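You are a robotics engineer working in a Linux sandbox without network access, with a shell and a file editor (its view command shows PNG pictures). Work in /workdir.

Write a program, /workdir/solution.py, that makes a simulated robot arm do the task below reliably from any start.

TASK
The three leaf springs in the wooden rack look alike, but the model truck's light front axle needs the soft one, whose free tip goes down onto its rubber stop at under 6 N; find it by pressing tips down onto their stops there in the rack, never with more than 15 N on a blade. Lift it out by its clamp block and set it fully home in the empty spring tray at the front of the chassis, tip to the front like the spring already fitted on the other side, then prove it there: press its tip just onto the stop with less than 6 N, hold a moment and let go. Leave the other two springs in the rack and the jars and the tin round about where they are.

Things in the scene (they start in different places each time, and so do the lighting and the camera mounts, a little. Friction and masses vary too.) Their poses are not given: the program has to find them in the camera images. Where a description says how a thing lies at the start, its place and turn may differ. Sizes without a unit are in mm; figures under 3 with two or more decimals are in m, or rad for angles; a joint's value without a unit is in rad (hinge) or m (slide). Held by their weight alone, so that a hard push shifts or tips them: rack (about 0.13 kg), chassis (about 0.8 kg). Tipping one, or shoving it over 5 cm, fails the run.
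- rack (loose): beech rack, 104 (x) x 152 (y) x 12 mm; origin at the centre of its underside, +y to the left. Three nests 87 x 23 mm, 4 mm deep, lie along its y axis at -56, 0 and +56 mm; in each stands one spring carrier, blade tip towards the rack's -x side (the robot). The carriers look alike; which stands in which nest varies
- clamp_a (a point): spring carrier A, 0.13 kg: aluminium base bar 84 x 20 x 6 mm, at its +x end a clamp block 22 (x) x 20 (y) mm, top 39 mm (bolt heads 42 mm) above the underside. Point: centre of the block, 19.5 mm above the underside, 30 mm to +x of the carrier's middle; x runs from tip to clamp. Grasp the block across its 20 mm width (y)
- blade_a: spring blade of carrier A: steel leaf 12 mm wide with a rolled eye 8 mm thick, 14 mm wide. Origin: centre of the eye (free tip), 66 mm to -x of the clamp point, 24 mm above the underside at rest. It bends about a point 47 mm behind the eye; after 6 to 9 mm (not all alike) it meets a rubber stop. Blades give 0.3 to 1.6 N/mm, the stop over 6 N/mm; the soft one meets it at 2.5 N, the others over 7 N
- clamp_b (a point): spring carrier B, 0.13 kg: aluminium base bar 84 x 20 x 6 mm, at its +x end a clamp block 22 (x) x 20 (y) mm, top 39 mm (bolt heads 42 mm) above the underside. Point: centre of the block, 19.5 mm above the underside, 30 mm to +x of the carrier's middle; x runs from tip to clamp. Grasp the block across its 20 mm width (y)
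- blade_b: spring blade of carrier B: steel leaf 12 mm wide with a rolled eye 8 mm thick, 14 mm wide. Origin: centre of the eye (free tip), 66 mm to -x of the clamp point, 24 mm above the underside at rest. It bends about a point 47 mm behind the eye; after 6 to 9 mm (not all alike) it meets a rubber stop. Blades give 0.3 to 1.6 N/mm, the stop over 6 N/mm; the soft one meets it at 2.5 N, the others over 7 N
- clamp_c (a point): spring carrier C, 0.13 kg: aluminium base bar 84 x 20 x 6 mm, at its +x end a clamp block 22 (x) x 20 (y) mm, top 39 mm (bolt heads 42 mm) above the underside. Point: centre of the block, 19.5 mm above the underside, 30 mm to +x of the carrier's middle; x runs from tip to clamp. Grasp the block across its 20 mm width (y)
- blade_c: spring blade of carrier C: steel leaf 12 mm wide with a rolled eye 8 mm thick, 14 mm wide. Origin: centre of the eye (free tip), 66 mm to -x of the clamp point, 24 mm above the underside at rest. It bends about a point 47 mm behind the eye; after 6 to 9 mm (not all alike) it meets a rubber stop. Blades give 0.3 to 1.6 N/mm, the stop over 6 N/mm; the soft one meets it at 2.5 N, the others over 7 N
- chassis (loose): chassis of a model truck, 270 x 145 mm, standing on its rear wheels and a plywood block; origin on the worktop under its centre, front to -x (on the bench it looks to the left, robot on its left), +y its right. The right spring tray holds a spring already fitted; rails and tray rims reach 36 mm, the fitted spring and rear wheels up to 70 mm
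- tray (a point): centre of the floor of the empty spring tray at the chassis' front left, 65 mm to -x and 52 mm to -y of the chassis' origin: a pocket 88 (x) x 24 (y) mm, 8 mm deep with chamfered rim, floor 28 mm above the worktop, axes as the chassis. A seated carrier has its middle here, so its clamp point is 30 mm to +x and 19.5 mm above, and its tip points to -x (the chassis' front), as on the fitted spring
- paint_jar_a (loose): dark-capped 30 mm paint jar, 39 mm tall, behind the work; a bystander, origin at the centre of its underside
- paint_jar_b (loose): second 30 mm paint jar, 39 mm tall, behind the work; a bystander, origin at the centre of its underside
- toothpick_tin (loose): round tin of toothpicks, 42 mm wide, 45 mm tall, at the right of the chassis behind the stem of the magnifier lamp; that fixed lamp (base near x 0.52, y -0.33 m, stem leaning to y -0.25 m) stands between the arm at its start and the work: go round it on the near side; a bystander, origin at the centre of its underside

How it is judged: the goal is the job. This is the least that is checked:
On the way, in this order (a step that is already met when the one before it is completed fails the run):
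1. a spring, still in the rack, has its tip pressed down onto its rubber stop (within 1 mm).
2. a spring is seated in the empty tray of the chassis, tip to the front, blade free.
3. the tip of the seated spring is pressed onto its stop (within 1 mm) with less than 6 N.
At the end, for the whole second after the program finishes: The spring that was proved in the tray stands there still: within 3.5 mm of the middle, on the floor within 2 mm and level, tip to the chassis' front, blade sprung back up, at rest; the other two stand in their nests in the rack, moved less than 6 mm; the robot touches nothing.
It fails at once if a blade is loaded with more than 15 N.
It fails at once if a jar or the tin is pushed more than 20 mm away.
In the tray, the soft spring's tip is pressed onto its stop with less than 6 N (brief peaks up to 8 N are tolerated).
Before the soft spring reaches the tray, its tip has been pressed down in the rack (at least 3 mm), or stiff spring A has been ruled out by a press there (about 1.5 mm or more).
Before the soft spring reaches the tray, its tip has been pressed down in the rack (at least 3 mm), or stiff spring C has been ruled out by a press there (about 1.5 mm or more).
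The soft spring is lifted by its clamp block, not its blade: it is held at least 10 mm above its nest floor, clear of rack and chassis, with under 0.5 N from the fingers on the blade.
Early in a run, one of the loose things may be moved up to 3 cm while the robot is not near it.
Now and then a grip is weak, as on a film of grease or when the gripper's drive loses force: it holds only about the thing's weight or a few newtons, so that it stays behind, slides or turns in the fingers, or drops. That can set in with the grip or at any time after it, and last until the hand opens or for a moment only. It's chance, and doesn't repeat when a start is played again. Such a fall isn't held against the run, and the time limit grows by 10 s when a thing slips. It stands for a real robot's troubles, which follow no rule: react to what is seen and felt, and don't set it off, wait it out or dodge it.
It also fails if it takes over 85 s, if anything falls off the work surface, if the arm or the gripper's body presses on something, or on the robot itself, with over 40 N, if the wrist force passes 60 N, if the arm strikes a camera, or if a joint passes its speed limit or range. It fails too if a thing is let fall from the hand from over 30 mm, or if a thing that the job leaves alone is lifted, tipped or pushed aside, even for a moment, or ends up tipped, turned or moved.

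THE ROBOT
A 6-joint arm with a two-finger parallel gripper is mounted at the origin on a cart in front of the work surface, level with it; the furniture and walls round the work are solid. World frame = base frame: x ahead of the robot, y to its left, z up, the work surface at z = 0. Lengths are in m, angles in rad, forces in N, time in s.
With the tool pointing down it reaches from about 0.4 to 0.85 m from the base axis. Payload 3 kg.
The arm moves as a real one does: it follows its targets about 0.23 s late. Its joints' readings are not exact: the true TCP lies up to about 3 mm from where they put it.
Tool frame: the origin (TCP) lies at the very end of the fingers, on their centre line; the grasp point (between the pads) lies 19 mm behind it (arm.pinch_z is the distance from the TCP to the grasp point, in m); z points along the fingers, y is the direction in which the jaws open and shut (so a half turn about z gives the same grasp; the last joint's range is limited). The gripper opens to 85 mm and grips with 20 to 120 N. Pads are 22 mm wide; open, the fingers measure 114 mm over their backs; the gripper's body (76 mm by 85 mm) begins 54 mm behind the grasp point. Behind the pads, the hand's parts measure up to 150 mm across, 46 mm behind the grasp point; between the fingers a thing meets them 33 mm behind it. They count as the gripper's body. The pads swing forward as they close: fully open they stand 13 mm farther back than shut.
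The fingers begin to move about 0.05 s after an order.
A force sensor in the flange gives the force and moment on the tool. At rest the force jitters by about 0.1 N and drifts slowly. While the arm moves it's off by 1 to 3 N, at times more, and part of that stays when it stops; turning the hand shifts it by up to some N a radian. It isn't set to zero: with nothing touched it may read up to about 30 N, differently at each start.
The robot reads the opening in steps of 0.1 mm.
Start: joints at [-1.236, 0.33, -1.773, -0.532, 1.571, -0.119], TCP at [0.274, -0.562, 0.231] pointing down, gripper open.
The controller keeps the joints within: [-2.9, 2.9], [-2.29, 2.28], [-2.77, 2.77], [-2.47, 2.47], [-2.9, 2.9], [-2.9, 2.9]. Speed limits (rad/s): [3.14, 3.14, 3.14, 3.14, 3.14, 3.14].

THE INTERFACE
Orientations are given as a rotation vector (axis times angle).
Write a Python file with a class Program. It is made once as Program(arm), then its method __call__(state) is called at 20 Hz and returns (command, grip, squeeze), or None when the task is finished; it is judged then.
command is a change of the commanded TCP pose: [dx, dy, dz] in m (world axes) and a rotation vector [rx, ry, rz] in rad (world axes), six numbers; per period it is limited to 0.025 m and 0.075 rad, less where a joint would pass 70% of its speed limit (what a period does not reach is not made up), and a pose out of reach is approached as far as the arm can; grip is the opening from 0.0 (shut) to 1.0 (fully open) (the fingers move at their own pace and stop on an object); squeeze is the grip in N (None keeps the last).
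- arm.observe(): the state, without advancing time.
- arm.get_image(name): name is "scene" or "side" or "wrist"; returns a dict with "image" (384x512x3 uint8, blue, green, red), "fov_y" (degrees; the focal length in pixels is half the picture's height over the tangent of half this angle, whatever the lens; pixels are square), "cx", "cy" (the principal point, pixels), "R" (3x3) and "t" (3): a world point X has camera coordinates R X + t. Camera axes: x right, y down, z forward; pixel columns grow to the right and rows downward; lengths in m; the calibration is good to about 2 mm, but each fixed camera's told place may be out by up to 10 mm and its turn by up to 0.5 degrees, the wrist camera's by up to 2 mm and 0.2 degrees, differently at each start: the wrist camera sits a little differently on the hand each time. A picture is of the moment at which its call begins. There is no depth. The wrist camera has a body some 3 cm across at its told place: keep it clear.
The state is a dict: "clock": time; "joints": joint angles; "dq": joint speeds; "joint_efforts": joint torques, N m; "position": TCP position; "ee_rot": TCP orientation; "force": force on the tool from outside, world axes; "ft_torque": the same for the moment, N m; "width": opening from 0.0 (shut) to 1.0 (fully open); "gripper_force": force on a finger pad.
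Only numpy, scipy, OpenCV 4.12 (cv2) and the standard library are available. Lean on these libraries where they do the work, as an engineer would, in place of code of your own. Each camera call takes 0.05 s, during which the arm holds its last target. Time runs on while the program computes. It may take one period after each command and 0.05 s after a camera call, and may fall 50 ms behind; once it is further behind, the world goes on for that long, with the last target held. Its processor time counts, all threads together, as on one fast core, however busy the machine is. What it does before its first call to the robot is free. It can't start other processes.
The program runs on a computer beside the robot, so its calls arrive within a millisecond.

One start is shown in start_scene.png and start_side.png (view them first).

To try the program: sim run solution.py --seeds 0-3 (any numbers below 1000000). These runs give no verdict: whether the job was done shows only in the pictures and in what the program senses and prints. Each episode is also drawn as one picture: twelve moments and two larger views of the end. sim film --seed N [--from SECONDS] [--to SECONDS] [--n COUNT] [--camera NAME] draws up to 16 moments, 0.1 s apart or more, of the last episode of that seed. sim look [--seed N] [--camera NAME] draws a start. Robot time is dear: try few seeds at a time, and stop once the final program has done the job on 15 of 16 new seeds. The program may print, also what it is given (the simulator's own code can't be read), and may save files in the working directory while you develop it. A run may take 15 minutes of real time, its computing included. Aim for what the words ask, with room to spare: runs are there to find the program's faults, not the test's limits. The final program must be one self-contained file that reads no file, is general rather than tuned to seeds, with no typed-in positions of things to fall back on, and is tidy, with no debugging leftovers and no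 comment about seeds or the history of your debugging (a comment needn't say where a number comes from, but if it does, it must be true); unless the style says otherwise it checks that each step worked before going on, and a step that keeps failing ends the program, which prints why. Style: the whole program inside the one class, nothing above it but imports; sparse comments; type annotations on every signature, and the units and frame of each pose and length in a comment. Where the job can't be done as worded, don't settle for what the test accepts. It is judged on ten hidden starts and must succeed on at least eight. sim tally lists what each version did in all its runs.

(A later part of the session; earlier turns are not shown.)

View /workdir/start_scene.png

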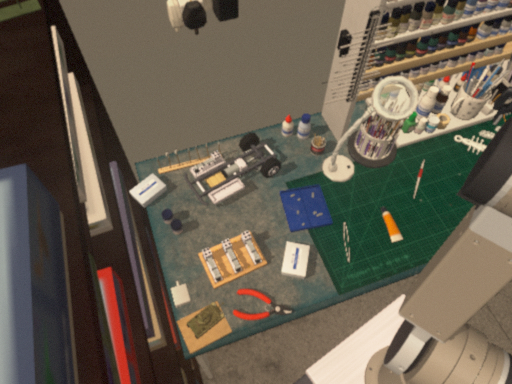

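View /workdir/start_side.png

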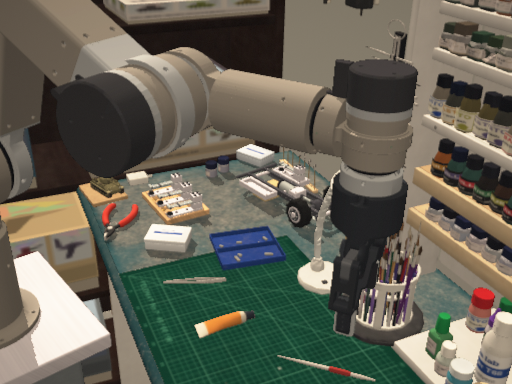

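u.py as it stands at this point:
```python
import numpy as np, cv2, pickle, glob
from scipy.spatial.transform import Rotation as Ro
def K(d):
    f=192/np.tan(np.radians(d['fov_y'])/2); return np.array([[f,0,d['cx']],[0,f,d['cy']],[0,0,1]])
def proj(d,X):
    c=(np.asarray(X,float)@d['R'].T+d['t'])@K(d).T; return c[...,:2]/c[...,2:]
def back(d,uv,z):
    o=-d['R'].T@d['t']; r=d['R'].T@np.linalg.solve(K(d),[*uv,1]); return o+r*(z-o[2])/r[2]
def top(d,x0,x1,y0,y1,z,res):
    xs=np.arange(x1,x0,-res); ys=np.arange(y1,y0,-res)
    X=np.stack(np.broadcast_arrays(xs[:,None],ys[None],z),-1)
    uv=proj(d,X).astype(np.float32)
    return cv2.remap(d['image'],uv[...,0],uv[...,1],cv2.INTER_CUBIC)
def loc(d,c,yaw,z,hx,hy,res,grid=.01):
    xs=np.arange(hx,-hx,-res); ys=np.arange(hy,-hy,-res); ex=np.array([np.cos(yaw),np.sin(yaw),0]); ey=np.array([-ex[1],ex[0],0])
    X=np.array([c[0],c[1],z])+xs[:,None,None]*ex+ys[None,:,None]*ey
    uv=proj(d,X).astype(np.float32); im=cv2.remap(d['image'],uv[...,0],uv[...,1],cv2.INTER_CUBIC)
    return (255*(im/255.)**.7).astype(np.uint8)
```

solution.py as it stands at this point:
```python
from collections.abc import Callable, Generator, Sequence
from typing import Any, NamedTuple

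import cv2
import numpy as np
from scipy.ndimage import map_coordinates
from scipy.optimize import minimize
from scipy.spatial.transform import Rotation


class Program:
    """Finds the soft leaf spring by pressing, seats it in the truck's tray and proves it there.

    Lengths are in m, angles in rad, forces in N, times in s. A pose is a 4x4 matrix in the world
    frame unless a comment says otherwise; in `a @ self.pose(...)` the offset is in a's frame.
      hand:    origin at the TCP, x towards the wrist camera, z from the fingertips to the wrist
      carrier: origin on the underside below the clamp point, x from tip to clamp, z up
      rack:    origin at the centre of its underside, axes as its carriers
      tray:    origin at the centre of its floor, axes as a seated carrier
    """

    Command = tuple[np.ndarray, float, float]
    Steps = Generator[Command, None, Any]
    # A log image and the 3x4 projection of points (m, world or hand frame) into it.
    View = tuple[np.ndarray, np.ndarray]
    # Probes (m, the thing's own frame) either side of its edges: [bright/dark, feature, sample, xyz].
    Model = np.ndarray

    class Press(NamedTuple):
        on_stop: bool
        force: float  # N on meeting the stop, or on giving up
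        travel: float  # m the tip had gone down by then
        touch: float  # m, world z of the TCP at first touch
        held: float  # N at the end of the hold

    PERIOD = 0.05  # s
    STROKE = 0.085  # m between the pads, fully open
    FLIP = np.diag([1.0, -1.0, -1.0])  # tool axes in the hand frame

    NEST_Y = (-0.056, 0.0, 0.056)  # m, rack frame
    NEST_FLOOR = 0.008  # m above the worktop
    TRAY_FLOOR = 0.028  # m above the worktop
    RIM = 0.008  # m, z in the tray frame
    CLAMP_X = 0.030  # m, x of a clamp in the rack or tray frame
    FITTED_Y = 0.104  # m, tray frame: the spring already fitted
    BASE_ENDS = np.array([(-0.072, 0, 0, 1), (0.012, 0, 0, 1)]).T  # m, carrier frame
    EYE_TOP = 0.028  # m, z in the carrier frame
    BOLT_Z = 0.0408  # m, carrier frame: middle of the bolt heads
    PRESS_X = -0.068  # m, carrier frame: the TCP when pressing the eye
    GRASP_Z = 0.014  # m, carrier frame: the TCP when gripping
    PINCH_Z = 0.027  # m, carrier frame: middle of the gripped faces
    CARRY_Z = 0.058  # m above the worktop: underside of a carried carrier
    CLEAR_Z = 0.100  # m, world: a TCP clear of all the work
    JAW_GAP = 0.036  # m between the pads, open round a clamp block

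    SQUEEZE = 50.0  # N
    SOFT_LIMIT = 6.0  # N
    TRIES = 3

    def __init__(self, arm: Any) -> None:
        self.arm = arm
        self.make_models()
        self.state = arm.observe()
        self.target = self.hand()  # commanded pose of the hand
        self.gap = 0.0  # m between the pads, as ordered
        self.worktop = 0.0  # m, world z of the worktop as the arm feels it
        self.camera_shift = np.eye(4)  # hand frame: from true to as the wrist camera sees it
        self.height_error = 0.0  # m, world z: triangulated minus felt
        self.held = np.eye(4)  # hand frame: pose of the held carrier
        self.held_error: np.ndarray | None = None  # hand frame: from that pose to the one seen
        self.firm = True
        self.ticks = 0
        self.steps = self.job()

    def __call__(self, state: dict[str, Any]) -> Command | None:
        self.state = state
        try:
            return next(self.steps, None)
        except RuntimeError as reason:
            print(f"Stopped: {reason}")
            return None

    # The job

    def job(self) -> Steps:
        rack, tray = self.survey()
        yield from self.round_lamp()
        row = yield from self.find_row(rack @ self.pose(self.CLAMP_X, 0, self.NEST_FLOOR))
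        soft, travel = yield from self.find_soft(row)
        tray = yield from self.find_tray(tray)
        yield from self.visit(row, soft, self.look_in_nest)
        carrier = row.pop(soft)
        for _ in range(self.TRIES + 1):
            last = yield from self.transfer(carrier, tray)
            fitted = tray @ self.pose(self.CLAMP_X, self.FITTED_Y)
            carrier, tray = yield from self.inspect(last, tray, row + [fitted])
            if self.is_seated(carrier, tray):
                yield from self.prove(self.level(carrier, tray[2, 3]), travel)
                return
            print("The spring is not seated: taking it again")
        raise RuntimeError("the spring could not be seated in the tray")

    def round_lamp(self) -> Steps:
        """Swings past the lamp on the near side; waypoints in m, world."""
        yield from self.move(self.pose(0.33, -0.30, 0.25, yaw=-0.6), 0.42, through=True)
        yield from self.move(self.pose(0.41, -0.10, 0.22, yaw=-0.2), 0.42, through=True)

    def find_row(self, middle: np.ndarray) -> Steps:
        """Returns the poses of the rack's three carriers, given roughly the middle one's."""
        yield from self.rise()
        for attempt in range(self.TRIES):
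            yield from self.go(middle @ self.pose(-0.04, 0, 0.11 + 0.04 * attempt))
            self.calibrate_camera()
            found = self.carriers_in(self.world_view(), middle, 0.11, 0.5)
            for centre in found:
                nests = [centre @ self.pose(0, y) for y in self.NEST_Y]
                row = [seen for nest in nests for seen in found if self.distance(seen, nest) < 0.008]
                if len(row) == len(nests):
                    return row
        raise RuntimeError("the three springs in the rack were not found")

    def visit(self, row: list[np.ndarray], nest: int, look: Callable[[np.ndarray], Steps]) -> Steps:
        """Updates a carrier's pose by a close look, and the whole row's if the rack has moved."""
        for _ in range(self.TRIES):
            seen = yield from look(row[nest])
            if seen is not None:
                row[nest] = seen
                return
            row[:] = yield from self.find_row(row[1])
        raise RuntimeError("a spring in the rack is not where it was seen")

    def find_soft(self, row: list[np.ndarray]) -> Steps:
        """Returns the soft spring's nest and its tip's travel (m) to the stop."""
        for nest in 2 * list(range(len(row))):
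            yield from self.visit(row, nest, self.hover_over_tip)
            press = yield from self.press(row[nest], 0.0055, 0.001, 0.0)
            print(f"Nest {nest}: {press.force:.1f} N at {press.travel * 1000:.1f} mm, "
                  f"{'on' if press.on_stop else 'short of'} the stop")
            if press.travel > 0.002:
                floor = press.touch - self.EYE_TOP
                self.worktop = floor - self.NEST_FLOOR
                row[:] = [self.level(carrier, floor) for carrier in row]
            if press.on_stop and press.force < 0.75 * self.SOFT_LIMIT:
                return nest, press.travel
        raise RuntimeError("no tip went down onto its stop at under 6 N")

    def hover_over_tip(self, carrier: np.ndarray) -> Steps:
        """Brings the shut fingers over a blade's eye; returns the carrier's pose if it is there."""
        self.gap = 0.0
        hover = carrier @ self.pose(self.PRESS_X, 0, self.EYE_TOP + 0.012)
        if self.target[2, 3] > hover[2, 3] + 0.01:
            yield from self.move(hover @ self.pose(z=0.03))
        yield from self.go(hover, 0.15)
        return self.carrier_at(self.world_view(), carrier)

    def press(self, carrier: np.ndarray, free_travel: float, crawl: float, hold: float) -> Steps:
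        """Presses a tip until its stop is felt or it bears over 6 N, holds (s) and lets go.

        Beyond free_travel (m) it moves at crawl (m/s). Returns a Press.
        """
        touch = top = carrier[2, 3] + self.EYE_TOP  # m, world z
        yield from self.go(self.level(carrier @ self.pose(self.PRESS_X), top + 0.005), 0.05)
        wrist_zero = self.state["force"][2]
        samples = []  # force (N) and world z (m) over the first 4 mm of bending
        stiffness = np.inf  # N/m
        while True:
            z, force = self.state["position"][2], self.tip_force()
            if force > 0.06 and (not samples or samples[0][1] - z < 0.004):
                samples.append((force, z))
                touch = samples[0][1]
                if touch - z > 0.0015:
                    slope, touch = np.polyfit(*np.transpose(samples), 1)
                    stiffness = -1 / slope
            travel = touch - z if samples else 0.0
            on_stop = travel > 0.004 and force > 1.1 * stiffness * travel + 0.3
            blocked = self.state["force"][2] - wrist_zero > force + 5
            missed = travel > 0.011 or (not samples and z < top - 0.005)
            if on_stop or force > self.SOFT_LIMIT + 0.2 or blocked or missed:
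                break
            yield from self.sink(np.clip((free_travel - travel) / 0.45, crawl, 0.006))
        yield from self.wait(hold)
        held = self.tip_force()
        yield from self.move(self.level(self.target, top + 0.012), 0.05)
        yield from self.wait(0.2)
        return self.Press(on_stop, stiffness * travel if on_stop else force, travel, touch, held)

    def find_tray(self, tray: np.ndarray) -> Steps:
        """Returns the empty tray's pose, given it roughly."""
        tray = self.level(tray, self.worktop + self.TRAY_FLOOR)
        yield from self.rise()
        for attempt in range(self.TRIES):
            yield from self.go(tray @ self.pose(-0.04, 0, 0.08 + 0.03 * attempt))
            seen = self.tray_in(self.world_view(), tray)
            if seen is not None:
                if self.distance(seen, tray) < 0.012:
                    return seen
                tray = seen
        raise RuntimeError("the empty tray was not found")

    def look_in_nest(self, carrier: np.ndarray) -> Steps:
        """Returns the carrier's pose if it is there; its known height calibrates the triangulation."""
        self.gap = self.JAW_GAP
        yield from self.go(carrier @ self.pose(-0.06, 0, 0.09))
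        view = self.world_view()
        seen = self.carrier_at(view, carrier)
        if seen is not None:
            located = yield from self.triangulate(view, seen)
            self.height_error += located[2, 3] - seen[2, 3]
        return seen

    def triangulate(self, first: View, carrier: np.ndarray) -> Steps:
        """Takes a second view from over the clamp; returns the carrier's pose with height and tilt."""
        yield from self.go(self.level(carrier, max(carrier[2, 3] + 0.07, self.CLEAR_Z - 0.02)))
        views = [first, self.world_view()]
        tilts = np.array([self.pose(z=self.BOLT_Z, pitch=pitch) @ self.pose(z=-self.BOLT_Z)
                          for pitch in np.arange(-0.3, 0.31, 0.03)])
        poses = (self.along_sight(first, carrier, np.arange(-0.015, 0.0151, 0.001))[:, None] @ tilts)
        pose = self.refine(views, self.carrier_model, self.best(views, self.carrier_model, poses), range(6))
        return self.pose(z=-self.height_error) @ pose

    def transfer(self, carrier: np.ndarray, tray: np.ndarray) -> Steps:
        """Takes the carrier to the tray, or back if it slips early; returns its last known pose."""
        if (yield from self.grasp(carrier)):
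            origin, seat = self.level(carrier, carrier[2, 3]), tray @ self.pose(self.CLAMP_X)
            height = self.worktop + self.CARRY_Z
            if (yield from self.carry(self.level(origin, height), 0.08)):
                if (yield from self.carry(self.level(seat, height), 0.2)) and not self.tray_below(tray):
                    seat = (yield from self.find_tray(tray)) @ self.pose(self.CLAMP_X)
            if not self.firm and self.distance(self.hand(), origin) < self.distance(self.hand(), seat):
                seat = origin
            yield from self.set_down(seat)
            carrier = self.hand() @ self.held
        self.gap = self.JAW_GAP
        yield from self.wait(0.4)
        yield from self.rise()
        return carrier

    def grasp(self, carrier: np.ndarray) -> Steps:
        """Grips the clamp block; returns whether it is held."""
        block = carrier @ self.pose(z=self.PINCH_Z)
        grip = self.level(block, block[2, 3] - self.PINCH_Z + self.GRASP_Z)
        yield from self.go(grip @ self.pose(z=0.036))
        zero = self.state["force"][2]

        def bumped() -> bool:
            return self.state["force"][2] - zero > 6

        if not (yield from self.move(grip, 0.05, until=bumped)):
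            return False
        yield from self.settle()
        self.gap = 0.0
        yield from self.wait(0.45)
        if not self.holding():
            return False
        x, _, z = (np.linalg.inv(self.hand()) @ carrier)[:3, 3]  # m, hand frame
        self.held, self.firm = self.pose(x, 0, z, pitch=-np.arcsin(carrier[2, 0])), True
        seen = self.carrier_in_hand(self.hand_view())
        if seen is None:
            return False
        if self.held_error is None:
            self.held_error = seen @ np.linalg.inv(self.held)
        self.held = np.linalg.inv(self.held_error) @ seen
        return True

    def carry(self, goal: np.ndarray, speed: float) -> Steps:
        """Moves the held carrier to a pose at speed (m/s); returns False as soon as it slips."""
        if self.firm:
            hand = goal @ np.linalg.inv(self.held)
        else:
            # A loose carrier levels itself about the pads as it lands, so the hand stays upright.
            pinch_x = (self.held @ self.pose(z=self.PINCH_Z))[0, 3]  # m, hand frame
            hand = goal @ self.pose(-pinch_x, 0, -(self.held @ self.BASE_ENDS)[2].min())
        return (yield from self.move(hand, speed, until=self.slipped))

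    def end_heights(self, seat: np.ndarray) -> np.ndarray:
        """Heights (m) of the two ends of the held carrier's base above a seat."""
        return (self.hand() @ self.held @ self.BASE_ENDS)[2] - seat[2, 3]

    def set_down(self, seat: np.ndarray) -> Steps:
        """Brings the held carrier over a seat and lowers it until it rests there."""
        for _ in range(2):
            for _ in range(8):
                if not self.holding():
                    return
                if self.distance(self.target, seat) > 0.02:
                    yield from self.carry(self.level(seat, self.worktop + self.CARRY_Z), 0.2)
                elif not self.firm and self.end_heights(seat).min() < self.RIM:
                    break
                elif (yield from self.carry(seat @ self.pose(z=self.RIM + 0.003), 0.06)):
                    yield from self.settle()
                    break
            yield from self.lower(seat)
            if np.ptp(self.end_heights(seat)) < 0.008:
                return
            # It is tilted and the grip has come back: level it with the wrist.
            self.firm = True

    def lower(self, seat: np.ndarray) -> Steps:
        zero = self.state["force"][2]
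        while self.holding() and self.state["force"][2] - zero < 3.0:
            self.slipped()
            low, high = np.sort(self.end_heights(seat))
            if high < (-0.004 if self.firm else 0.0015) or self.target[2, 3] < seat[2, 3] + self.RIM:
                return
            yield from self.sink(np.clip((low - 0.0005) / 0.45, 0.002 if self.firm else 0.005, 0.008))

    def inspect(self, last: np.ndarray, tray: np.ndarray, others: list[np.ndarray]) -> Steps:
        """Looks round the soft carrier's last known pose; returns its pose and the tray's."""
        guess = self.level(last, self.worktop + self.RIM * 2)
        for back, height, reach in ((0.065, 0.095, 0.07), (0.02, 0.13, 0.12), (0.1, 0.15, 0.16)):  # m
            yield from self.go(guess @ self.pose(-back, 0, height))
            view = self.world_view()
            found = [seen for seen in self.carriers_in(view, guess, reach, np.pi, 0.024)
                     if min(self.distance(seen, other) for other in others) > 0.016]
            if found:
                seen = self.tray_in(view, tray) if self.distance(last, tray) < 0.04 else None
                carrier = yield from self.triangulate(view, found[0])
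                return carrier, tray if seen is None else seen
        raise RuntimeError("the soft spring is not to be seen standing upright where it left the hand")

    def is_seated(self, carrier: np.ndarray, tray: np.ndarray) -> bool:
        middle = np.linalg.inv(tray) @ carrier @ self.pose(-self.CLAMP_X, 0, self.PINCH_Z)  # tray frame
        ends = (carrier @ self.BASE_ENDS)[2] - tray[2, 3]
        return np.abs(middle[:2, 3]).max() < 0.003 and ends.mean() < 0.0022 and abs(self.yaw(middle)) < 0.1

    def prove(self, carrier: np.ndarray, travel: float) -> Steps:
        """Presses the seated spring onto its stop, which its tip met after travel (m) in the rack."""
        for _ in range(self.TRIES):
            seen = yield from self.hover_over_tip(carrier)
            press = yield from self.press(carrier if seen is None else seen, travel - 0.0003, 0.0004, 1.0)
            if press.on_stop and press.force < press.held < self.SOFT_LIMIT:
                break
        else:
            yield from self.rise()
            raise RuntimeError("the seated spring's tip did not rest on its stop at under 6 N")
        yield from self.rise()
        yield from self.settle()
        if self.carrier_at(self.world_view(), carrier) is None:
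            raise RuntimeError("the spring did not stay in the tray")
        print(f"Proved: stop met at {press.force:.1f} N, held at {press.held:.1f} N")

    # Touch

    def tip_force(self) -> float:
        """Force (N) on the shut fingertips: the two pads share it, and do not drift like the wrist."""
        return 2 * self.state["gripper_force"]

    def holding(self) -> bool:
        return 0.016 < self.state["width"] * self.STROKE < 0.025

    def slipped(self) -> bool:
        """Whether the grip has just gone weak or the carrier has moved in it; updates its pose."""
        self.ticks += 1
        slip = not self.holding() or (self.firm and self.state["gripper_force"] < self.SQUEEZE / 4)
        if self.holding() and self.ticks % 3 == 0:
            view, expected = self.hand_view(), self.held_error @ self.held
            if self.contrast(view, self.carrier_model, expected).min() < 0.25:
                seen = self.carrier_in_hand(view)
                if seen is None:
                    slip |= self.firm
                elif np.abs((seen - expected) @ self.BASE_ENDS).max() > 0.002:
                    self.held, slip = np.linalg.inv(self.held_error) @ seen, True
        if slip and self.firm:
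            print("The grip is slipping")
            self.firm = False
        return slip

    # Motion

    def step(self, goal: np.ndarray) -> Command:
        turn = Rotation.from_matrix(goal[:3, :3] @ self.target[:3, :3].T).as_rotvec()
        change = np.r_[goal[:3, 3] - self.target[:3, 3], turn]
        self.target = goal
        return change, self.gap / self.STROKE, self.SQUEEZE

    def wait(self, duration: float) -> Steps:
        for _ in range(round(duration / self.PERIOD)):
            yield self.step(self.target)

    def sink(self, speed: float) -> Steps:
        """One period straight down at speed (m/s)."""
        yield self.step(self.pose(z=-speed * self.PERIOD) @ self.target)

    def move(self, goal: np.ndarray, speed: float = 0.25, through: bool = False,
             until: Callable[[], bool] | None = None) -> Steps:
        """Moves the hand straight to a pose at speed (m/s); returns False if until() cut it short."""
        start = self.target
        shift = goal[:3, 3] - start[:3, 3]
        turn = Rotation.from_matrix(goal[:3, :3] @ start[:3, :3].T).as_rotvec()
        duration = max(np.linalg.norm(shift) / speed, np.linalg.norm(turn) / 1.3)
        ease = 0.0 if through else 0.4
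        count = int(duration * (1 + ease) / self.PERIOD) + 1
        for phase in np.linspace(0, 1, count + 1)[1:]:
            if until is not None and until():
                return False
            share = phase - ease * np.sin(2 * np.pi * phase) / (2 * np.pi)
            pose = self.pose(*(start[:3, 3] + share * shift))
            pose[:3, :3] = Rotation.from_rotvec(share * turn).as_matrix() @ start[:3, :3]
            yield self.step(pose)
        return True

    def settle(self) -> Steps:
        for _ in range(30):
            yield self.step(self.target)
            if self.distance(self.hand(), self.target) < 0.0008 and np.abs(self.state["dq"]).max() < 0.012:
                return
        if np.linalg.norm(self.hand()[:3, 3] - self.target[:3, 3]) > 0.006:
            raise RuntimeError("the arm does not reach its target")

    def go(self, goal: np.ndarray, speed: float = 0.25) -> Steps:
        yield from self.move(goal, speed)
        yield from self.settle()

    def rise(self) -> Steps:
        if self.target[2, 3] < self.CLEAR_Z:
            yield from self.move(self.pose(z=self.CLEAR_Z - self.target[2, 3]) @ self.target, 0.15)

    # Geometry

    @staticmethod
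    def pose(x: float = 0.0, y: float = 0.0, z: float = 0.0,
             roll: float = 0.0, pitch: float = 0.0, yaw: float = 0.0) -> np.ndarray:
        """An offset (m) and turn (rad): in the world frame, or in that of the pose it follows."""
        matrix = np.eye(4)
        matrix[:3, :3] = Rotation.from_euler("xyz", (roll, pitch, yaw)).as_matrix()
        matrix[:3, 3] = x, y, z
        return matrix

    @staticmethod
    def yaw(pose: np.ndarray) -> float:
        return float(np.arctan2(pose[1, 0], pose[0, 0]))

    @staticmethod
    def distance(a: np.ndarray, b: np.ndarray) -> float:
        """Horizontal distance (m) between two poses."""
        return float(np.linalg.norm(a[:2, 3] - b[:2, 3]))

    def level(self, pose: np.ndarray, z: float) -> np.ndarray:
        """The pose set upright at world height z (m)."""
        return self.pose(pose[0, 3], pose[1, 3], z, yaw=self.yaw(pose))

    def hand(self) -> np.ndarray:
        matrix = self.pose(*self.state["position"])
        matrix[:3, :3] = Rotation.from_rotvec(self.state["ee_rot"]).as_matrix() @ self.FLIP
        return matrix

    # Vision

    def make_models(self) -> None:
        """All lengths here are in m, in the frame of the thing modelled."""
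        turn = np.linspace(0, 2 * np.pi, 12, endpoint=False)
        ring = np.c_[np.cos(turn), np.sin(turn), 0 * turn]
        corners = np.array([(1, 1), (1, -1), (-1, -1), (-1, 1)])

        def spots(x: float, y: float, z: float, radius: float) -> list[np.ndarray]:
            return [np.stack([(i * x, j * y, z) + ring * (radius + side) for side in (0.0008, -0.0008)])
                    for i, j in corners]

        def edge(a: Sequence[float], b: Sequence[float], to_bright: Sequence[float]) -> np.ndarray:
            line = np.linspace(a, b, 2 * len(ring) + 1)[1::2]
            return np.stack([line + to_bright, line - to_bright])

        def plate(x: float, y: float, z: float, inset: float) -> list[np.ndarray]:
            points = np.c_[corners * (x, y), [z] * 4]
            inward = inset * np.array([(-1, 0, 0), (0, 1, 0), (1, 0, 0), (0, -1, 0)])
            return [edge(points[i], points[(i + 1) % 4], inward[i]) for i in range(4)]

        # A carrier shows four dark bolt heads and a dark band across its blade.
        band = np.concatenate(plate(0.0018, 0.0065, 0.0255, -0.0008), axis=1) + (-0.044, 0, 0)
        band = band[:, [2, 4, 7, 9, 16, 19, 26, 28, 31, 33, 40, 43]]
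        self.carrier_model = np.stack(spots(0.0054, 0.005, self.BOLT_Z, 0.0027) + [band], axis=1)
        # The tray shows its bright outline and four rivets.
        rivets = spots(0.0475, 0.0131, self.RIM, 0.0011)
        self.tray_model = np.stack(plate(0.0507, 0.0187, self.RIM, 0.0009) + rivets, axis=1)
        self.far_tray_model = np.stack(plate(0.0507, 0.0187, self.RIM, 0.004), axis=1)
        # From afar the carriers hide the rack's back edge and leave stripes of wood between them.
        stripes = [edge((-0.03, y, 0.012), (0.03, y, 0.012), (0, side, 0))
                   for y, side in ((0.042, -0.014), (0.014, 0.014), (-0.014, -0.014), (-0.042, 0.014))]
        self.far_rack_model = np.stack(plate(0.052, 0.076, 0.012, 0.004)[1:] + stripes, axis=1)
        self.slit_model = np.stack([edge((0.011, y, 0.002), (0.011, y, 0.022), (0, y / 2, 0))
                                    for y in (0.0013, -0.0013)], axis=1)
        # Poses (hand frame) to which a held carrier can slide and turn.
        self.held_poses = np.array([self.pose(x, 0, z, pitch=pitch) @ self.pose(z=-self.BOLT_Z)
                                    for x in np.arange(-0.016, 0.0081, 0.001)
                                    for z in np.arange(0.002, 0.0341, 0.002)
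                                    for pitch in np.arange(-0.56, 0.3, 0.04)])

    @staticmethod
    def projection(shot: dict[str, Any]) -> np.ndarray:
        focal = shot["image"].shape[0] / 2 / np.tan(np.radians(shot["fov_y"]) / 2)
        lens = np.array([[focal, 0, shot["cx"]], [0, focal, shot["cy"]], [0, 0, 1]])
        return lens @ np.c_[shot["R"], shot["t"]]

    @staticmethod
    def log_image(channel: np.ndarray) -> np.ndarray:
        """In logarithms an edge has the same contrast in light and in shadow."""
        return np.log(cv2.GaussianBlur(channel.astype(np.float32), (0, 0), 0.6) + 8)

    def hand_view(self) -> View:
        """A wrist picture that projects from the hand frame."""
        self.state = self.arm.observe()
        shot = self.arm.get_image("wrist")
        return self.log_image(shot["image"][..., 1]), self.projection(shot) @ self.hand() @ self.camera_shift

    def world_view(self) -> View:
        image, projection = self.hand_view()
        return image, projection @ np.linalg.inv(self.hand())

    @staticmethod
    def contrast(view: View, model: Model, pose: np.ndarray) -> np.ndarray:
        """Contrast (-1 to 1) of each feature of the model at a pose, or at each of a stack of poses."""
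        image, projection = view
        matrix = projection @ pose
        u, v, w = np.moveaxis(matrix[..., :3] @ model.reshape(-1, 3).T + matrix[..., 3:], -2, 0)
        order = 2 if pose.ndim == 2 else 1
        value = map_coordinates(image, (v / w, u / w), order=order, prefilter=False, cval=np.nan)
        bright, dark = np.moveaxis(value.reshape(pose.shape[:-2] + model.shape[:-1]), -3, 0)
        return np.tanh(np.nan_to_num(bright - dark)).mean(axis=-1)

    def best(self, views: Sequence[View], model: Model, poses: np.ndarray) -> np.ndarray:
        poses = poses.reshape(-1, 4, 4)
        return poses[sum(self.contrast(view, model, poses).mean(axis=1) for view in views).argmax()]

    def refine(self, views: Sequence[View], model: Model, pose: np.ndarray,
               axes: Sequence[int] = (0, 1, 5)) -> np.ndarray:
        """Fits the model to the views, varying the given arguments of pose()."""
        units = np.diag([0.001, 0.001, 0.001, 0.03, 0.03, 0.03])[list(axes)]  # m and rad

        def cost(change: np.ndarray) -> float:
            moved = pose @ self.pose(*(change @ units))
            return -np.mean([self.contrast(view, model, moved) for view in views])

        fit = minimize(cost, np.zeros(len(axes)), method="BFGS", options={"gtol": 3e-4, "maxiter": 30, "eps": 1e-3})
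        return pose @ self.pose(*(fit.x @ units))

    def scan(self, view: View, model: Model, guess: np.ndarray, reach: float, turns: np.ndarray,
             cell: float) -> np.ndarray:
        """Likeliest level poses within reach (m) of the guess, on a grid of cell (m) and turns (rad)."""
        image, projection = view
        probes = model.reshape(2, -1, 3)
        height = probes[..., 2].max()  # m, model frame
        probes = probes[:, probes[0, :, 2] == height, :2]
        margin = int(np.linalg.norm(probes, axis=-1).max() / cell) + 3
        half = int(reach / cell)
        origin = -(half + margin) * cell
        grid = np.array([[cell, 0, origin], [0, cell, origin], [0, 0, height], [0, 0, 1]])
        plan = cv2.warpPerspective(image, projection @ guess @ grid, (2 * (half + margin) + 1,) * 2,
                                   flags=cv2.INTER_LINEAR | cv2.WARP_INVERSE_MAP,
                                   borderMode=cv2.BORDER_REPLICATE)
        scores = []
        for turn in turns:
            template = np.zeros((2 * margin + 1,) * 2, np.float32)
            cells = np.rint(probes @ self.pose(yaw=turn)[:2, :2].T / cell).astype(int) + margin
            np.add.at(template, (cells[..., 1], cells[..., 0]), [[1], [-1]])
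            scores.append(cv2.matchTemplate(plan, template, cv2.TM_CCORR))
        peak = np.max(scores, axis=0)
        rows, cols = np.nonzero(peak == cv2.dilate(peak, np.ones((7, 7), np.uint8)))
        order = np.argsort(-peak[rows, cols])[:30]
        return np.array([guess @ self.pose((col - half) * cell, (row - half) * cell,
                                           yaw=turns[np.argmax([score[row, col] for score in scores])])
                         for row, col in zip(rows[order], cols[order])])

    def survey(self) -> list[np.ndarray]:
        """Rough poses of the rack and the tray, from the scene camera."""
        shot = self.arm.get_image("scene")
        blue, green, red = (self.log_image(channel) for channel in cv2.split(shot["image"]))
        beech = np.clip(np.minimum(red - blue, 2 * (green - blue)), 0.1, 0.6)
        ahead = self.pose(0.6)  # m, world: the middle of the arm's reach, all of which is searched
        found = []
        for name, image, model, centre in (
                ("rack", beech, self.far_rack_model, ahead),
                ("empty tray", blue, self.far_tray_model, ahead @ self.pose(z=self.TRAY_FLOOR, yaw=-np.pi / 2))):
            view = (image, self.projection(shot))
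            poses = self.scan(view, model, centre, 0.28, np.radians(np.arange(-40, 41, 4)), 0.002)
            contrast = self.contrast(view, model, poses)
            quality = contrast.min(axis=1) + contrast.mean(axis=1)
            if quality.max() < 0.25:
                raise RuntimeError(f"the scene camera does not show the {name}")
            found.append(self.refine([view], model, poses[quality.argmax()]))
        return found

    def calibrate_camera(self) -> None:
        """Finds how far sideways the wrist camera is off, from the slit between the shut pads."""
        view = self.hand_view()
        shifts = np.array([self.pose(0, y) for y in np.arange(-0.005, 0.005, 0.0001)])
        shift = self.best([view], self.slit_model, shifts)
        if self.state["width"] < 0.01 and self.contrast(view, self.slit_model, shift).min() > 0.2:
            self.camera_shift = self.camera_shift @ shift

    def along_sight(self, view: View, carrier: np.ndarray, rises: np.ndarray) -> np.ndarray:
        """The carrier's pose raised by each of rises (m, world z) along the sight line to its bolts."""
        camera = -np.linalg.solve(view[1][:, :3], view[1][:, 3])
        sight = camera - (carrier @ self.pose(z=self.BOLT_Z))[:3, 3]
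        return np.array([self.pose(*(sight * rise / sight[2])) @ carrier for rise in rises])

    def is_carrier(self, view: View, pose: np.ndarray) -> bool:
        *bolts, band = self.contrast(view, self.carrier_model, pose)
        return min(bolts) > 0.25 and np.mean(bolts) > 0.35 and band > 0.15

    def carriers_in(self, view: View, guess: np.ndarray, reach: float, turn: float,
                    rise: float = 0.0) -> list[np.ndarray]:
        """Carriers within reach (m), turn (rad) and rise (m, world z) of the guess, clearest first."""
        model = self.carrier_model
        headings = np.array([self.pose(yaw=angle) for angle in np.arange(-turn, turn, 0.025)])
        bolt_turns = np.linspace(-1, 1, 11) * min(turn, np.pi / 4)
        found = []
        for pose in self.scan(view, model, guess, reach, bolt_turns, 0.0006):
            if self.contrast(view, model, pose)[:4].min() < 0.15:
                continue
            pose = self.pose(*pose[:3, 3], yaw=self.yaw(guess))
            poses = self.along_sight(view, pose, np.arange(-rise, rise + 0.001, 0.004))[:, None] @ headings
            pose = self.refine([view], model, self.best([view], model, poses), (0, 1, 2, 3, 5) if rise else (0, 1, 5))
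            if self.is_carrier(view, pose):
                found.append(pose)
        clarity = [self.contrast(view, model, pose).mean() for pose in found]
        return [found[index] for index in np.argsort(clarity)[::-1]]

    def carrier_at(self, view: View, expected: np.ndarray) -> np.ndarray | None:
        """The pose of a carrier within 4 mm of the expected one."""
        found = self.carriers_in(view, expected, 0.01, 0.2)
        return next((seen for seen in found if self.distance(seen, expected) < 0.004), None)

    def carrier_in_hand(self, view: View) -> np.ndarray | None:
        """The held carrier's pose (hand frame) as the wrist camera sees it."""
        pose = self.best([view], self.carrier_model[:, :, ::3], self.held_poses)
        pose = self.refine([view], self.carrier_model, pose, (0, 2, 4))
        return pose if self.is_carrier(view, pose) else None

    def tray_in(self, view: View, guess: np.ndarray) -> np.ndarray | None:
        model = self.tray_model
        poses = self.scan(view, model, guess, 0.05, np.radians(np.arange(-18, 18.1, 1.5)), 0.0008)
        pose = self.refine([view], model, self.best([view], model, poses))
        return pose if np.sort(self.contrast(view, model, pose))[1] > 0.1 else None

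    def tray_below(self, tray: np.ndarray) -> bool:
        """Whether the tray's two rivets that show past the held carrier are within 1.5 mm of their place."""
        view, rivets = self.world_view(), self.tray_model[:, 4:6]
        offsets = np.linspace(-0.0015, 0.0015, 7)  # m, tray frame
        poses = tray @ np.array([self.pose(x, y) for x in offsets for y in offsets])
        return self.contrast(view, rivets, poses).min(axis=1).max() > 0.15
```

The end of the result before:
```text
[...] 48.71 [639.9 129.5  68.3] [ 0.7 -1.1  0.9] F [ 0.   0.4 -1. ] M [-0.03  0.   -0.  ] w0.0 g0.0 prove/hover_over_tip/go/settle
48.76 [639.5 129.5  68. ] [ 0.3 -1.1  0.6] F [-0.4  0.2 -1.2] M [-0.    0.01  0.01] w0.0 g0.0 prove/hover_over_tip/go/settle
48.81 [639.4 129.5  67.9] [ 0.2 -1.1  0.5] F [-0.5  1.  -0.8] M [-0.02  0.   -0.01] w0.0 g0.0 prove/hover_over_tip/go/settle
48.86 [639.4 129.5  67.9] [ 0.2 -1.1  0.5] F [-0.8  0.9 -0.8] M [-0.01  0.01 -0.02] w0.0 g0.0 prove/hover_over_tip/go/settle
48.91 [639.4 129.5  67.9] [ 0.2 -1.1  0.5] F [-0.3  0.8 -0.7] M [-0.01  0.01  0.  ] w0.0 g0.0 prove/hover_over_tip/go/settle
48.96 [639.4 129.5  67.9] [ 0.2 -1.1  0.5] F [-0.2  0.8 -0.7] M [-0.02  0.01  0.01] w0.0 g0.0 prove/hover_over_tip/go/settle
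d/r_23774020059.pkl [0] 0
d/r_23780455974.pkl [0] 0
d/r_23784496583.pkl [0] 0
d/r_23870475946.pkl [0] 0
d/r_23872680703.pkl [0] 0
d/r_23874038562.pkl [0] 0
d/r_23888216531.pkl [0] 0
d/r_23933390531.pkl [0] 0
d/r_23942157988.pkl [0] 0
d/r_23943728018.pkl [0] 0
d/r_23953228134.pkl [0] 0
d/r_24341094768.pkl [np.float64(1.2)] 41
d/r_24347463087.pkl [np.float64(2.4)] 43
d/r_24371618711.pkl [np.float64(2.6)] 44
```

```bash
cd /workdir; python3 - <<'E'
from u import *
np.set_printoptions(linewidth=200,suppress=True)
L,I=pickle.load(open('d/r_24371618711.pkl','rb'))
l=[a for a in L if 41.6<a['clock']<47.4]; q0=l[-8]['joints']; print(q0)
for a in l[::3]: print('%.2f'%a['clock'],((a['joints']-q0)*1e3).round(2),(a['dq']*1e3).round(1),a['joint_efforts'].round(2),round(2*a['gripper_force'],2))
for fn in sorted(glob.glob('d/r_*')):
    L,I=pickle.load(open(fn,'rb'))
    l=[a for a in L if a['tag'].startswith('prove/press') and a['tag'].split('/')[2] in('sink','wait')]
    if not l: continue
    k=[i for i,a in enumerate(l) if a['tag'].endswith('wait')][0]
    print(fn,l[k]['position'].round(3),'dq/8mm',((l[k]['joints']-l[k-45]['joints'])*1e3).round(2),'err',((l[k+18]['position']-l[k+18]['cmd'][:3,3])*1e3).round(2),[round(2*a['gripper_force'],1) for a in l[k-6:k+20:3]])
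E
```

```text
[ 0.0875965   0.75224483 -1.81881053 -1.0009396   1.5692785   1.75374674]
41.61 [-105.93 -150.63  -58.47   93.94    0.07  -94.42] [-1.4 -5.6 -1.8 -4.6 -0.5 -1.3] [-15.33 -73.48   2.36 -13.3    1.66  -1.3 ] 0.0
41.76 [-104.66 -150.75  -58.49   93.9     0.03  -93.83] [78.1  1.1 -0.8  0.9  0.8 79.2] [ 22.42 -49.79  25.7   -8.98   1.73   2.05] 0.0
41.91 [ -74.15 -147.22  -43.2    96.08    0.07  -61.17] [290.6  86.6 190.1  96.9   0.7 265.6] [19.04 -9.97 34.17  3.73  1.81  1.51] 0.0
42.06 [ -31.21 -131.05  -15.46  111.77    0.12  -23.02] [245.  112.4 154.3  62.4  12.  205.1] [ 13.44 -12.68  33.84   1.62   1.82   1.29] 0.0
42.21 [  -8.79 -108.32   -2.24  112.28    1.23   -3.19] [ 77.2 208.   22.4 -89.6  -0.5  73.4] [ 14.1  -10.75  33.56 -16.7    1.27   1.27] 0.0
42.36 [ -2.28 -75.27  -1.37  78.83   1.23   3.33] [  20.8  192.3    0.2 -206.4    0.7   21.1] [ 15.18 -17.5   32.79 -13.54   1.04   1.31] 0.0
42.51 [ -0.66 -56.82  -1.34  58.39   1.22   5.23] [  5.1  66.2   1.2 -79.   -0.9   6.2] [ 15.44 -18.02  30.51 -13.32   0.85   1.31] 0.0
42.66 [ -0.2  -51.25  -1.34  51.35   1.22   5.78] [  2.9  19.2  -1.6 -24.6   0.5   3.3] [ 15.47 -17.18  28.8  -13.29   0.63   1.32] 0.0
42.86 [ -0.02 -49.56  -1.34  48.88   1.21   5.97] [-1.3  2.1 -1.9 -3.7  0.8  0.1] [ 15.46 -16.84  26.88 -13.3    0.35   1.3 ] 0.0
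43.01 [ -0.   -46.36  -1.31  45.62   1.22   5.96] [ -0.4  49.9   0.9 -48.5   0.8   1.3] [ 14.67 -14.65  27.25 -13.54   0.17   0.76] 0.0
43.16 [  0.01 -37.52  -1.33  37.85   1.21   5.97] [ -0.2  45.8   0.1 -41.4  -2.4  -1.6] [ 13.15 -17.59  29.99 -13.34  -0.05  -0.98] 0.0
43.31 [ -0.01 -33.25  -1.32  34.     1.22   3.2 ] [  0.8  14.7  -1.2 -15.1   0.7  -7. ] [ 11.93 -17.41  32.41 -13.3   -0.26  -1.28] 0.0
43.46 [ -0.01 -32.04  -1.33  32.81   1.23   1.6 ] [  1.6   5.5   0.9  -2.2  -0.6 -10.4] [ 10.72 -17.18  34.65 -13.3   -0.46  -1.32] 0.0
43.61 [ -0.01 -31.22  -1.32  31.94   1.23   0.79] [  0.6   9.7  -1.4 -11.8   0.1  -3.5] [  9.46 -16.88  36.69 -13.34  -0.66  -1.33] 0.0
43.76 [ -0.01 -29.59  -0.03  30.21   1.22   0.41] [ -2.2  16.2  -0.4 -13.4  -2.1  -4. ] [  8.21 -16.83  32.74 -13.3   -0.86  -1.31] 0.0
43.91 [ -0.01 -27.59  -0.04  28.2    1.22   0.21] [  1.5  14.3   1.3 -14.3  -1.   -0.6] [  6.97 -17.02  31.8  -13.35  -1.1   -1.32] 0.0
44.06 [ -0.   -25.49  -0.03  26.05   1.22   0.09] [  0.6  13.9   0.3 -16.6   0.9  -2. ] [  5.73 -17.05  30.64 -13.35  -1.26  -1.31] 0.0
44.21 [ -0.01 -23.37  -0.02  23.86   1.21   0.04] [  0.6  13.8   1.5 -15.9   0.9  -2.4] [  4.48 -17.09  29.34 -13.36  -1.48  -1.32] 0.0
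44.36 [ -0.01 -21.25  -0.03  21.65   1.22   0.02] [ -1.6  13.7   0.7 -15.2   0.1   0.6] [  3.23 -17.13  27.95 -13.35  -1.68  -1.31] 0.0
44.51 [ -0.   -19.12  -0.02  19.45   1.22   0.01] [ -0.2  14.7  -1.3 -14.7   0.2   0.6] [  1.98 -17.17  26.42 -13.34  -1.89  -1.3 ] 0.0
44.66 [  0.   -17.    -0.03  17.25   0.06   0.  ] [  0.2  14.6   1.3 -12.9  -3.8   1. ] [  0.72 -17.1   24.82 -13.32  -1.47  -1.3 ] 0.21
44.81 [  0.   -14.88  -0.02  15.02   0.07  -0.01] [  0.1  14.2   1.5 -16.6   1.3   2.8] [ -0.51 -16.94  23.12 -13.24  -1.4   -1.31] 0.49
44.96 [  0.01 -12.74  -0.02  12.83   0.06  -0.01] [ -1.2  14.2  -1.7 -13.9  -0.    2.1] [ -1.79 -16.82  21.38 -13.16  -1.29  -1.34] 0.77
45.11 [ -0.   -10.61  -0.01  10.66   0.07  -0.01] [  1.3  14.7   1.  -12.5   0.6   0.7] [ -3.05 -16.69  19.55 -13.13  -1.21  -1.32] 1.06
45.26 [ 0.   -8.46 -0.01  8.49  0.08 -0.03] [ -0.6  15.   -1.4 -12.3  -0.2   1.4] [ -4.29 -16.59  17.7  -13.04  -1.17  -1.32] 1.34
45.41 [-0.01 -6.31 -0.03  6.33  0.08 -0.01] [  1.   14.3   0.3 -12.8   0.2  -0. ] [ -5.56 -16.47  15.81 -13.    -1.09  -1.31] 1.63
45.56 [-0.02 -4.21 -0.01  4.23  0.04 -0.01] [ -0.7  12.   -0.  -12.5  -0.   -0.8] [ -6.82 -16.43  13.92 -12.94  -0.98  -1.33] 1.93
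45.71 [-0.02 -2.49 -0.01  2.51  0.02 -0.01] [ 0.2  9.5 -0.7 -8.1 -0.4 -1.2] [ -8.07 -16.38  12.02 -12.92  -0.92  -1.32] 2.19
45.86 [-0.02 -1.33 -0.    1.35  0.02 -0.01] [ 0.2  5.9 -1.  -7.2 -3.9 -3. ] [ -9.28 -16.34  10.15 -12.86  -0.8   -1.32] 2.37
46.01 [-0.02 -0.71  0.    0.71  0.01  0.01] [ 0.8  2.8  1.6 -4.4 -2.6  1.9] [-10.52 -16.27   8.3  -12.79  -0.74  -1.32] 2.46
46.16 [-0.02 -0.4  -0.01  0.43  0.02 -0.01] [ 1.4  3.5 -4.  -2.4 -1.8  0.8] [-11.74 -16.22   6.44 -12.76  -0.63  -1.32] 2.53
46.31 [-0.02 -0.23  0.01  0.22  0.01 -0.01] [-0.5 -0.8  1.  -0.3  0.8  0.5] [-12.98 -15.91   4.59 -12.64  -0.52  -1.32] 3.12
46.46 [-0.02 -0.11 -0.    0.04  0.01 -0.01] [ 0.3  0.1  2.4 -0.1 -1.  -1.5] [-14.21 -15.65   2.73 -12.56  -0.44  -1.33] 3.62
46.61 [-0.01 -0.05 -0.    0.01 -0.   -0.01] [ 2.8 -0.9  0.3  0.9 -2.2  0.1] [-15.45 -15.46   0.85 -12.47  -0.36  -1.34] 3.93
46.76 [-0.02 -0.03  0.01  0.01  0.01 -0.01] [-0.5 -1.4  0.9 -2.7  0.4  1. ] [-16.66 -15.33  -1.02 -12.42  -0.26  -1.32] 4.13
46.91 [-0.01 -0.01  0.01 -0.    0.   -0.  ] [ 1.5  0.8 -0.5  0.8  1.6 -2.3] [-17.9  -15.25  -2.89 -12.35  -0.19  -1.32] 4.25
47.06 [-0.02 -0.01 -0.11 -0.05  0.02 -0.  ] [  1.5  -1.8 -17.5   0.8   1.1  -2.2] [-19.13 -15.16  -2.35 -12.28  -0.09  -1.32] 4.55
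47.21 [-0.01 -0.02 -0.71 -0.06  0.04 -0.01] [ 1.9  0.  -0.8 -0.2 -1.9  1.5] [-19.36 -15.16  -2.47 -12.25  -0.05  -1.31] 7.32
47.36 [-0.01 -0.01 -0.7  -0.08  0.03 -0.01] [ 0.6  1.5 -0.3  2.7 -0.3 -1.1] [-19.31 -15.22  -2.49 -12.24  -0.07  -1.33] 7.32
d/r_23774020059.pkl [0.679 0.098 0.048] dq/8mm [ -0.01  21.41  -1.11 -21.91  -0.05   1.52] err [-0.1  -0.3   0.41] [2.5, 2.6, 3.0, 3.5, 3.8, 3.9, 4.1, 4.1, 4.2]
d/r_23780455974.pkl [0.666 0.124 0.048] dq/8mm [ -0.01  21.26  -1.08 -21.73   0.54  -0.  ] err [-0.13 -0.13  0.39] [2.5, 2.7, 3.1, 3.5, 3.8, 4.0, 4.1, 4.2, 4.3]
d/r_23784496583.pkl [0.652 0.106 0.048] dq/8mm [  0.01  25.14  -1.13 -25.77  -0.03   1.2 ] err [-0.08 -0.36  0.41] [2.4, 2.5, 3.0, 3.5, 3.8, 4.0, 4.1, 4.2, 4.3]
d/r_23872680703.pkl [0.646 0.111 0.048] dq/8mm [ -0.01  27.03  -1.02 -27.72   0.87   0.65] err [-0.17 -0.13  0.38] [2.4, 2.5, 3.1, 3.7, 4.1, 4.3, 4.4, 4.5, 4.6]
d/r_23874038562.pkl [0.637 0.172 0.048] dq/8mm [  0.01  22.28  -1.11 -22.77  -0.5    0.13] err [-0.05 -0.44  0.42] [2.4, 2.5, 3.0, 3.4, 3.7, 3.9, 4.0, 4.1, 4.2]
d/r_23888216531.pkl [0.597 0.114 0.048] dq/8mm [  0.    29.52  -0.49 -30.15  -0.05  -2.46] err [ 0.13 -0.2   0.61] [2.4, 2.5, 3.0, 3.5, 3.9, 4.1, 4.2, 4.3, 4.3]
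d/r_23933390531.pkl [0.629 0.055 0.048] dq/8mm [ -0.03  27.42   0.02 -28.03  -0.04   0.24] err [ 0.13 -0.17  0.61] [2.4, 2.5, 3.0, 3.5, 3.8, 4.0, 4.1, 4.2, 4.2]
d/r_23942157988.pkl [0.633 0.109 0.048] dq/8mm [  0.    27.04  -1.05 -27.68  -0.04   1.25] err [-0.15 -0.29  0.39] [2.4, 2.5, 3.2, 3.7, 4.0, 4.2, 4.4, 4.5, 4.5]
d/r_23943728018.pkl [0.583 0.149 0.048] dq/8mm [  0.01  27.02  -0.41 -27.58  -0.04  -0.  ] err [ 0.13 -0.28  0.61] [2.5, 2.6, 3.1, 3.6, 3.9, 4.1, 4.2, 4.3, 4.3]
d/r_23953228134.pkl [0.674 0.119 0.048] dq/8mm [  0.01  20.73  -1.12 -21.2   -0.05  -0.01] err [-0.08 -0.4   0.41] [2.5, 2.6, 3.0, 3.4, 3.7, 3.9, 4.0, 4.1, 4.1]
d/r_24341094768.pkl [0.603 0.086 0.048] dq/8mm [ -0.01  26.28  -1.11 -26.83  -1.11  -1.24] err [-0.12 -0.33  0.43] [2.5, 2.5, 3.0, 3.5, 3.8, 3.9, 4.0, 4.1, 4.1]
d/r_24347463087.pkl [0.68  0.112 0.048] dq/8mm [ -0.01  23.82   0.02 -24.42  -0.03  -2.47] err [ 0.42 -0.17  0.9 ] [2.4, 2.5, 3.1, 3.6, 3.9, 4.2, 4.3, 4.4, 4.5]
d/r_24371618711.pkl [0.641 0.13  0.048] dq/8mm [ -0.02  25.26   0.04 -25.83  -1.21  -0.1 ] err [0.16 0.1  0.73] [2.5, 2.5, 3.1, 3.6, 3.9, 4.1, 4.3, 4.6, 7.3]
```

```bash
cd /workdir; python3 - <<'E'
s=open('solution.py').read()
s=s.replace('''        yield from self.go(self.level(carrier @ self.pose(self.PRESS_X), top + 0.005), 0.05)
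        wrist_zero''','''        eye = carrier @ self.pose(self.PRESS_X, 0, self.EYE_TOP)
        # Straight down, the elbow would stand still, stick and then jump into the stiff stop.
        # A path slanting towards the base keeps it sliding.
        outward = np.r_[eye[:2, 3], 0] / np.linalg.norm(eye[:2, 3])  # world frame
        yield from self.move(self.pose(*(0.008 * outward + (0, 0, 0.012))) @ eye, 0.03)
        yield from self.move(self.pose(*(0.001 * outward + (0, 0, 0.005))) @ eye, 0.016, through=True)
        wrist_zero''')
s=s.replace('''force > self.SOFT_LIMIT + 0.2 or''','''force > self.SOFT_LIMIT or''')
s=s.replace('''            yield from self.sink(np.clip((free_travel - travel) / 0.45, crawl, 0.006))
        yield from self.wait(hold)
''','''            speed = np.clip((free_travel - travel) / 0.45, crawl, 0.006)
            yield from self.drift(-speed * (0.12 * outward + (0, 0, 1)))
        for _ in range(round(hold / self.PERIOD)):
            if self.tip_force() < self.SOFT_LIMIT:
                yield self.step(self.target)
''')
s=s.replace('''    def sink(self, speed: float) -> Steps:
        """One period straight down at speed (m/s)."""
        yield self.step(self.pose(z=-speed * self.PERIOD) @ self.target)
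''','''    def drift(self, velocity: np.ndarray) -> Steps:
        """One period at a velocity (m/s, world frame)."""
        yield self.step(self.pose(*(velocity * self.PERIOD)) @ self.target)
''')
s=s.replace('''            yield from self.sink(np.clip((low - 0.0005) / 0.45, 0.002 if self.firm else 0.005, 0.008))
''','''            speed = np.clip((low - 0.0005) / 0.45, 0.002 if self.firm else 0.005, 0.008)
            yield from self.drift(np.array([0, 0, -speed]))
''')
s=s.replace("travel - 0.0003, 0.0004, 1.0)","travel - 0.0004, 0.00025, 1.0)")
s=s.replace('''                break
        else:
            yield from self.rise()
''','''                break
            print(f"The proving press ended at {press.held:.1f} N, {press.travel * 1000:.1f} mm down: not good")
        else:
            yield from self.rise()
''')
open('solution.py','w').write(s)
E
cat > jp.py <<'E'
import sys
from u import *
np.set_printoptions(linewidth=250,suppress=True)
for fn in sorted(glob.glob('d/r_*'))[-int(sys.argv[1]):]:
    L,I=pickle.load(open(fn,'rb'))
    l=[a for a in L if a['tag'].startswith('prove/press')]
    if not l: continue
    k=[i for i,a in enumerate(l) if a['tag']=='prove/press'][0]; j=l[:k+20][::-6][::-1][-17:]
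    print(fn,l[k]['position'].round(3)); print('  q3',np.array([(a['joints'][2]-l[k]['joints'][2])*1e3 for a in j]).round(2)); print('  t3',np.array([a['joint_efforts'][2] for a in j]).round(1)); print('  F ',np.array([2*a['gripper_force'] for a in j]).round(1))
E
cat solution.py rec.py > t.py; sim run t.py --seeds 11,3,13,14 | grep -v drawn; python3 jp.py 4
```

```text
seed 11: ran (52.23 s, 0.17 s of it while the program computed)
  peaks (forces smoothed over 0.04 s; joint_speed as a share of its limit): {'wrist_N': 6.85, 'joint_speed': 0.36}
  printed:
    Nest 0: 6.1 N at 4.3 mm, short of the stop
    Nest 1: 6.0 N at 6.5 mm, short of the stop
    Nest 2: 2.4 N at 7.5 mm, on the stop
    seat [ 0.9 -0.7  0.8] [-2.   0.8 -0.6]
    Proved: stop met at 2.4 N, held at 4.0 N
    round_lamp@0.0 find_row@1.2 find_soft@3.5 find_tray@21.9 visit@25.5 transfer@28.8 inspect@40.2 prove@42.3 @50.9
    /workdir/d/r_24577779302.pkl herr -0.9 worktop -0.7 shift 0.6 peak rack 6.7 tray 4.1
seed 3: ran (47.22 s, 0.12 s of it while the program computed)
  peaks (forces smoothed over 0.04 s; joint_speed as a share of its limit): {'wrist_N': 6.83, 'joint_speed': 0.4}
  printed:
    Nest 0: 6.0 N at 4.3 mm, short of the stop
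    Nest 1: 2.4 N at 7.5 mm, on the stop
    seat [1.1 0.4 0.6] [-0.3  0.4  0.1]
    Proved: stop met at 2.4 N, held at 3.9 N
    round_lamp@0.0 find_row@1.2 find_soft@3.4 find_tray@15.8 visit@20.0 transfer@23.9 inspect@35.8 prove@37.8 @45.9
    /workdir/d/r_24563600678.pkl herr 0.9 worktop -0.9 shift 1.3 peak rack 6.7 tray 4.0
seed 13: ran (46.76 s, 0.06 s of it while the program computed)
  peaks (forces smoothed over 0.04 s; joint_speed as a share of its limit): {'wrist_N': 6.25, 'joint_speed': 0.35}
  printed:
    Nest 0: 6.0 N at 6.5 mm, short of the stop
    Nest 1: 2.4 N at 7.6 mm, on the stop
    seat [1.2 0.2 0.6] [-0.4  0.4 -0.5]
    Proved: stop met at 2.4 N, held at 3.9 N
    round_lamp@0.0 find_row@1.2 find_soft@3.3 find_tray@17.1 visit@20.6 transfer@23.9 inspect@35.1 prove@37.1 @45.4
    /workdir/d/r_24566895252.pkl herr 1.1 worktop -0.9 shift 0.4 peak rack 6.1 tray 3.9
seed 14: ran (40.88 s, 0.13 s of it while the program computed)
  peaks (forces smoothed over 0.04 s; joint_speed as a share of its limit): {'wrist_N': 4.04, 'joint_speed': 0.41}
  printed:
    Nest 0: 2.4 N at 7.5 mm, on the stop
    seat [0.7 0.  1.1] [-0.3  0.5  0.3]
    Proved: stop met at 2.4 N, held at 3.9 N
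    round_lamp@0.0 find_row@1.2 find_soft@3.3 find_tray@10.9 visit@14.6 transfer@17.9 inspect@28.9 prove@31.3 @39.5
    /workdir/d/r_24556099719.pkl herr 0.2 worktop -1.0 shift 0.7 peak rack 3.7 tray 3.9
4 run
d/r_24556099719.pkl [0.651 0.069 0.048]
  q3 [17.09 26.9  19.93  7.93  5.3   4.11  3.17  2.29  1.42  0.6   0.15  0.05  0.01 -0.02 -0.03 -0.04 -0.04]
  t3 [33.6 25.6  1.5  1.5  1.4  1.3  1.   0.7  0.3  0.   0.1 -0.1 -0.2 -0.3 -0.5 -0.6 -0.7]
  F  [0.  0.  0.  0.  0.  0.  0.3 0.9 1.5 2.1 2.3 2.4 2.5 3.1 3.5 3.7 3.8]
d/r_24563600678.pkl [0.679 0.112 0.048]
  q3 [18.32 30.13 23.59  9.18  5.86  4.58  3.56  2.63  1.72  0.83  0.24  0.06  0.02  0.01 -0.01 -0.01 -0.02]
  t3 [34.5 29.   2.5  2.7  2.6  2.5  2.2  1.9  1.6  1.3  1.2  1.2  1.1  0.9  0.8  0.6  0.5]
  F  [0.  0.  0.  0.  0.  0.  0.2 0.8 1.3 1.9 2.3 2.4 2.6 3.2 3.6 3.8 3.9]
d/r_24566895252.pkl [0.631 0.03  0.048]
  q3 [18.32 26.72 19.46  7.82  5.26  4.1   3.18  2.3   1.46  0.61  0.21  0.09  0.03 -0.   -0.01 -0.02 -0.03]
  t3 [32.8 23.8  0.8  0.7  0.6  0.5  0.2 -0.1 -0.5 -0.5 -0.8 -1.  -1.1 -1.3 -1.4 -1.5 -1.7]
  F  [0.  0.  0.  0.  0.  0.  0.3 0.8 1.4 2.  2.3 2.4 2.5 3.1 3.5 3.7 3.9]
d/r_24577779302.pkl [0.64  0.13  0.048]
  q3 [28.76 22.77  8.9   5.7   4.43  3.46  2.57  1.69  0.83  0.3   0.11  0.03  0.01 -0.01 -0.06 -0.06 -0.06]
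  t3 [27.6  1.4  1.5  1.3  1.3  1.1  0.7  0.4  0.2 -0.1 -0.3 -0.4 -0.4 -0.6 -0.6 -0.7 -0.8]
  F  [0.  0.  0.  0.  0.  0.1 0.7 1.3 1.9 2.2 2.4 2.4 2.6 3.2 3.8 4.  4. ]
```

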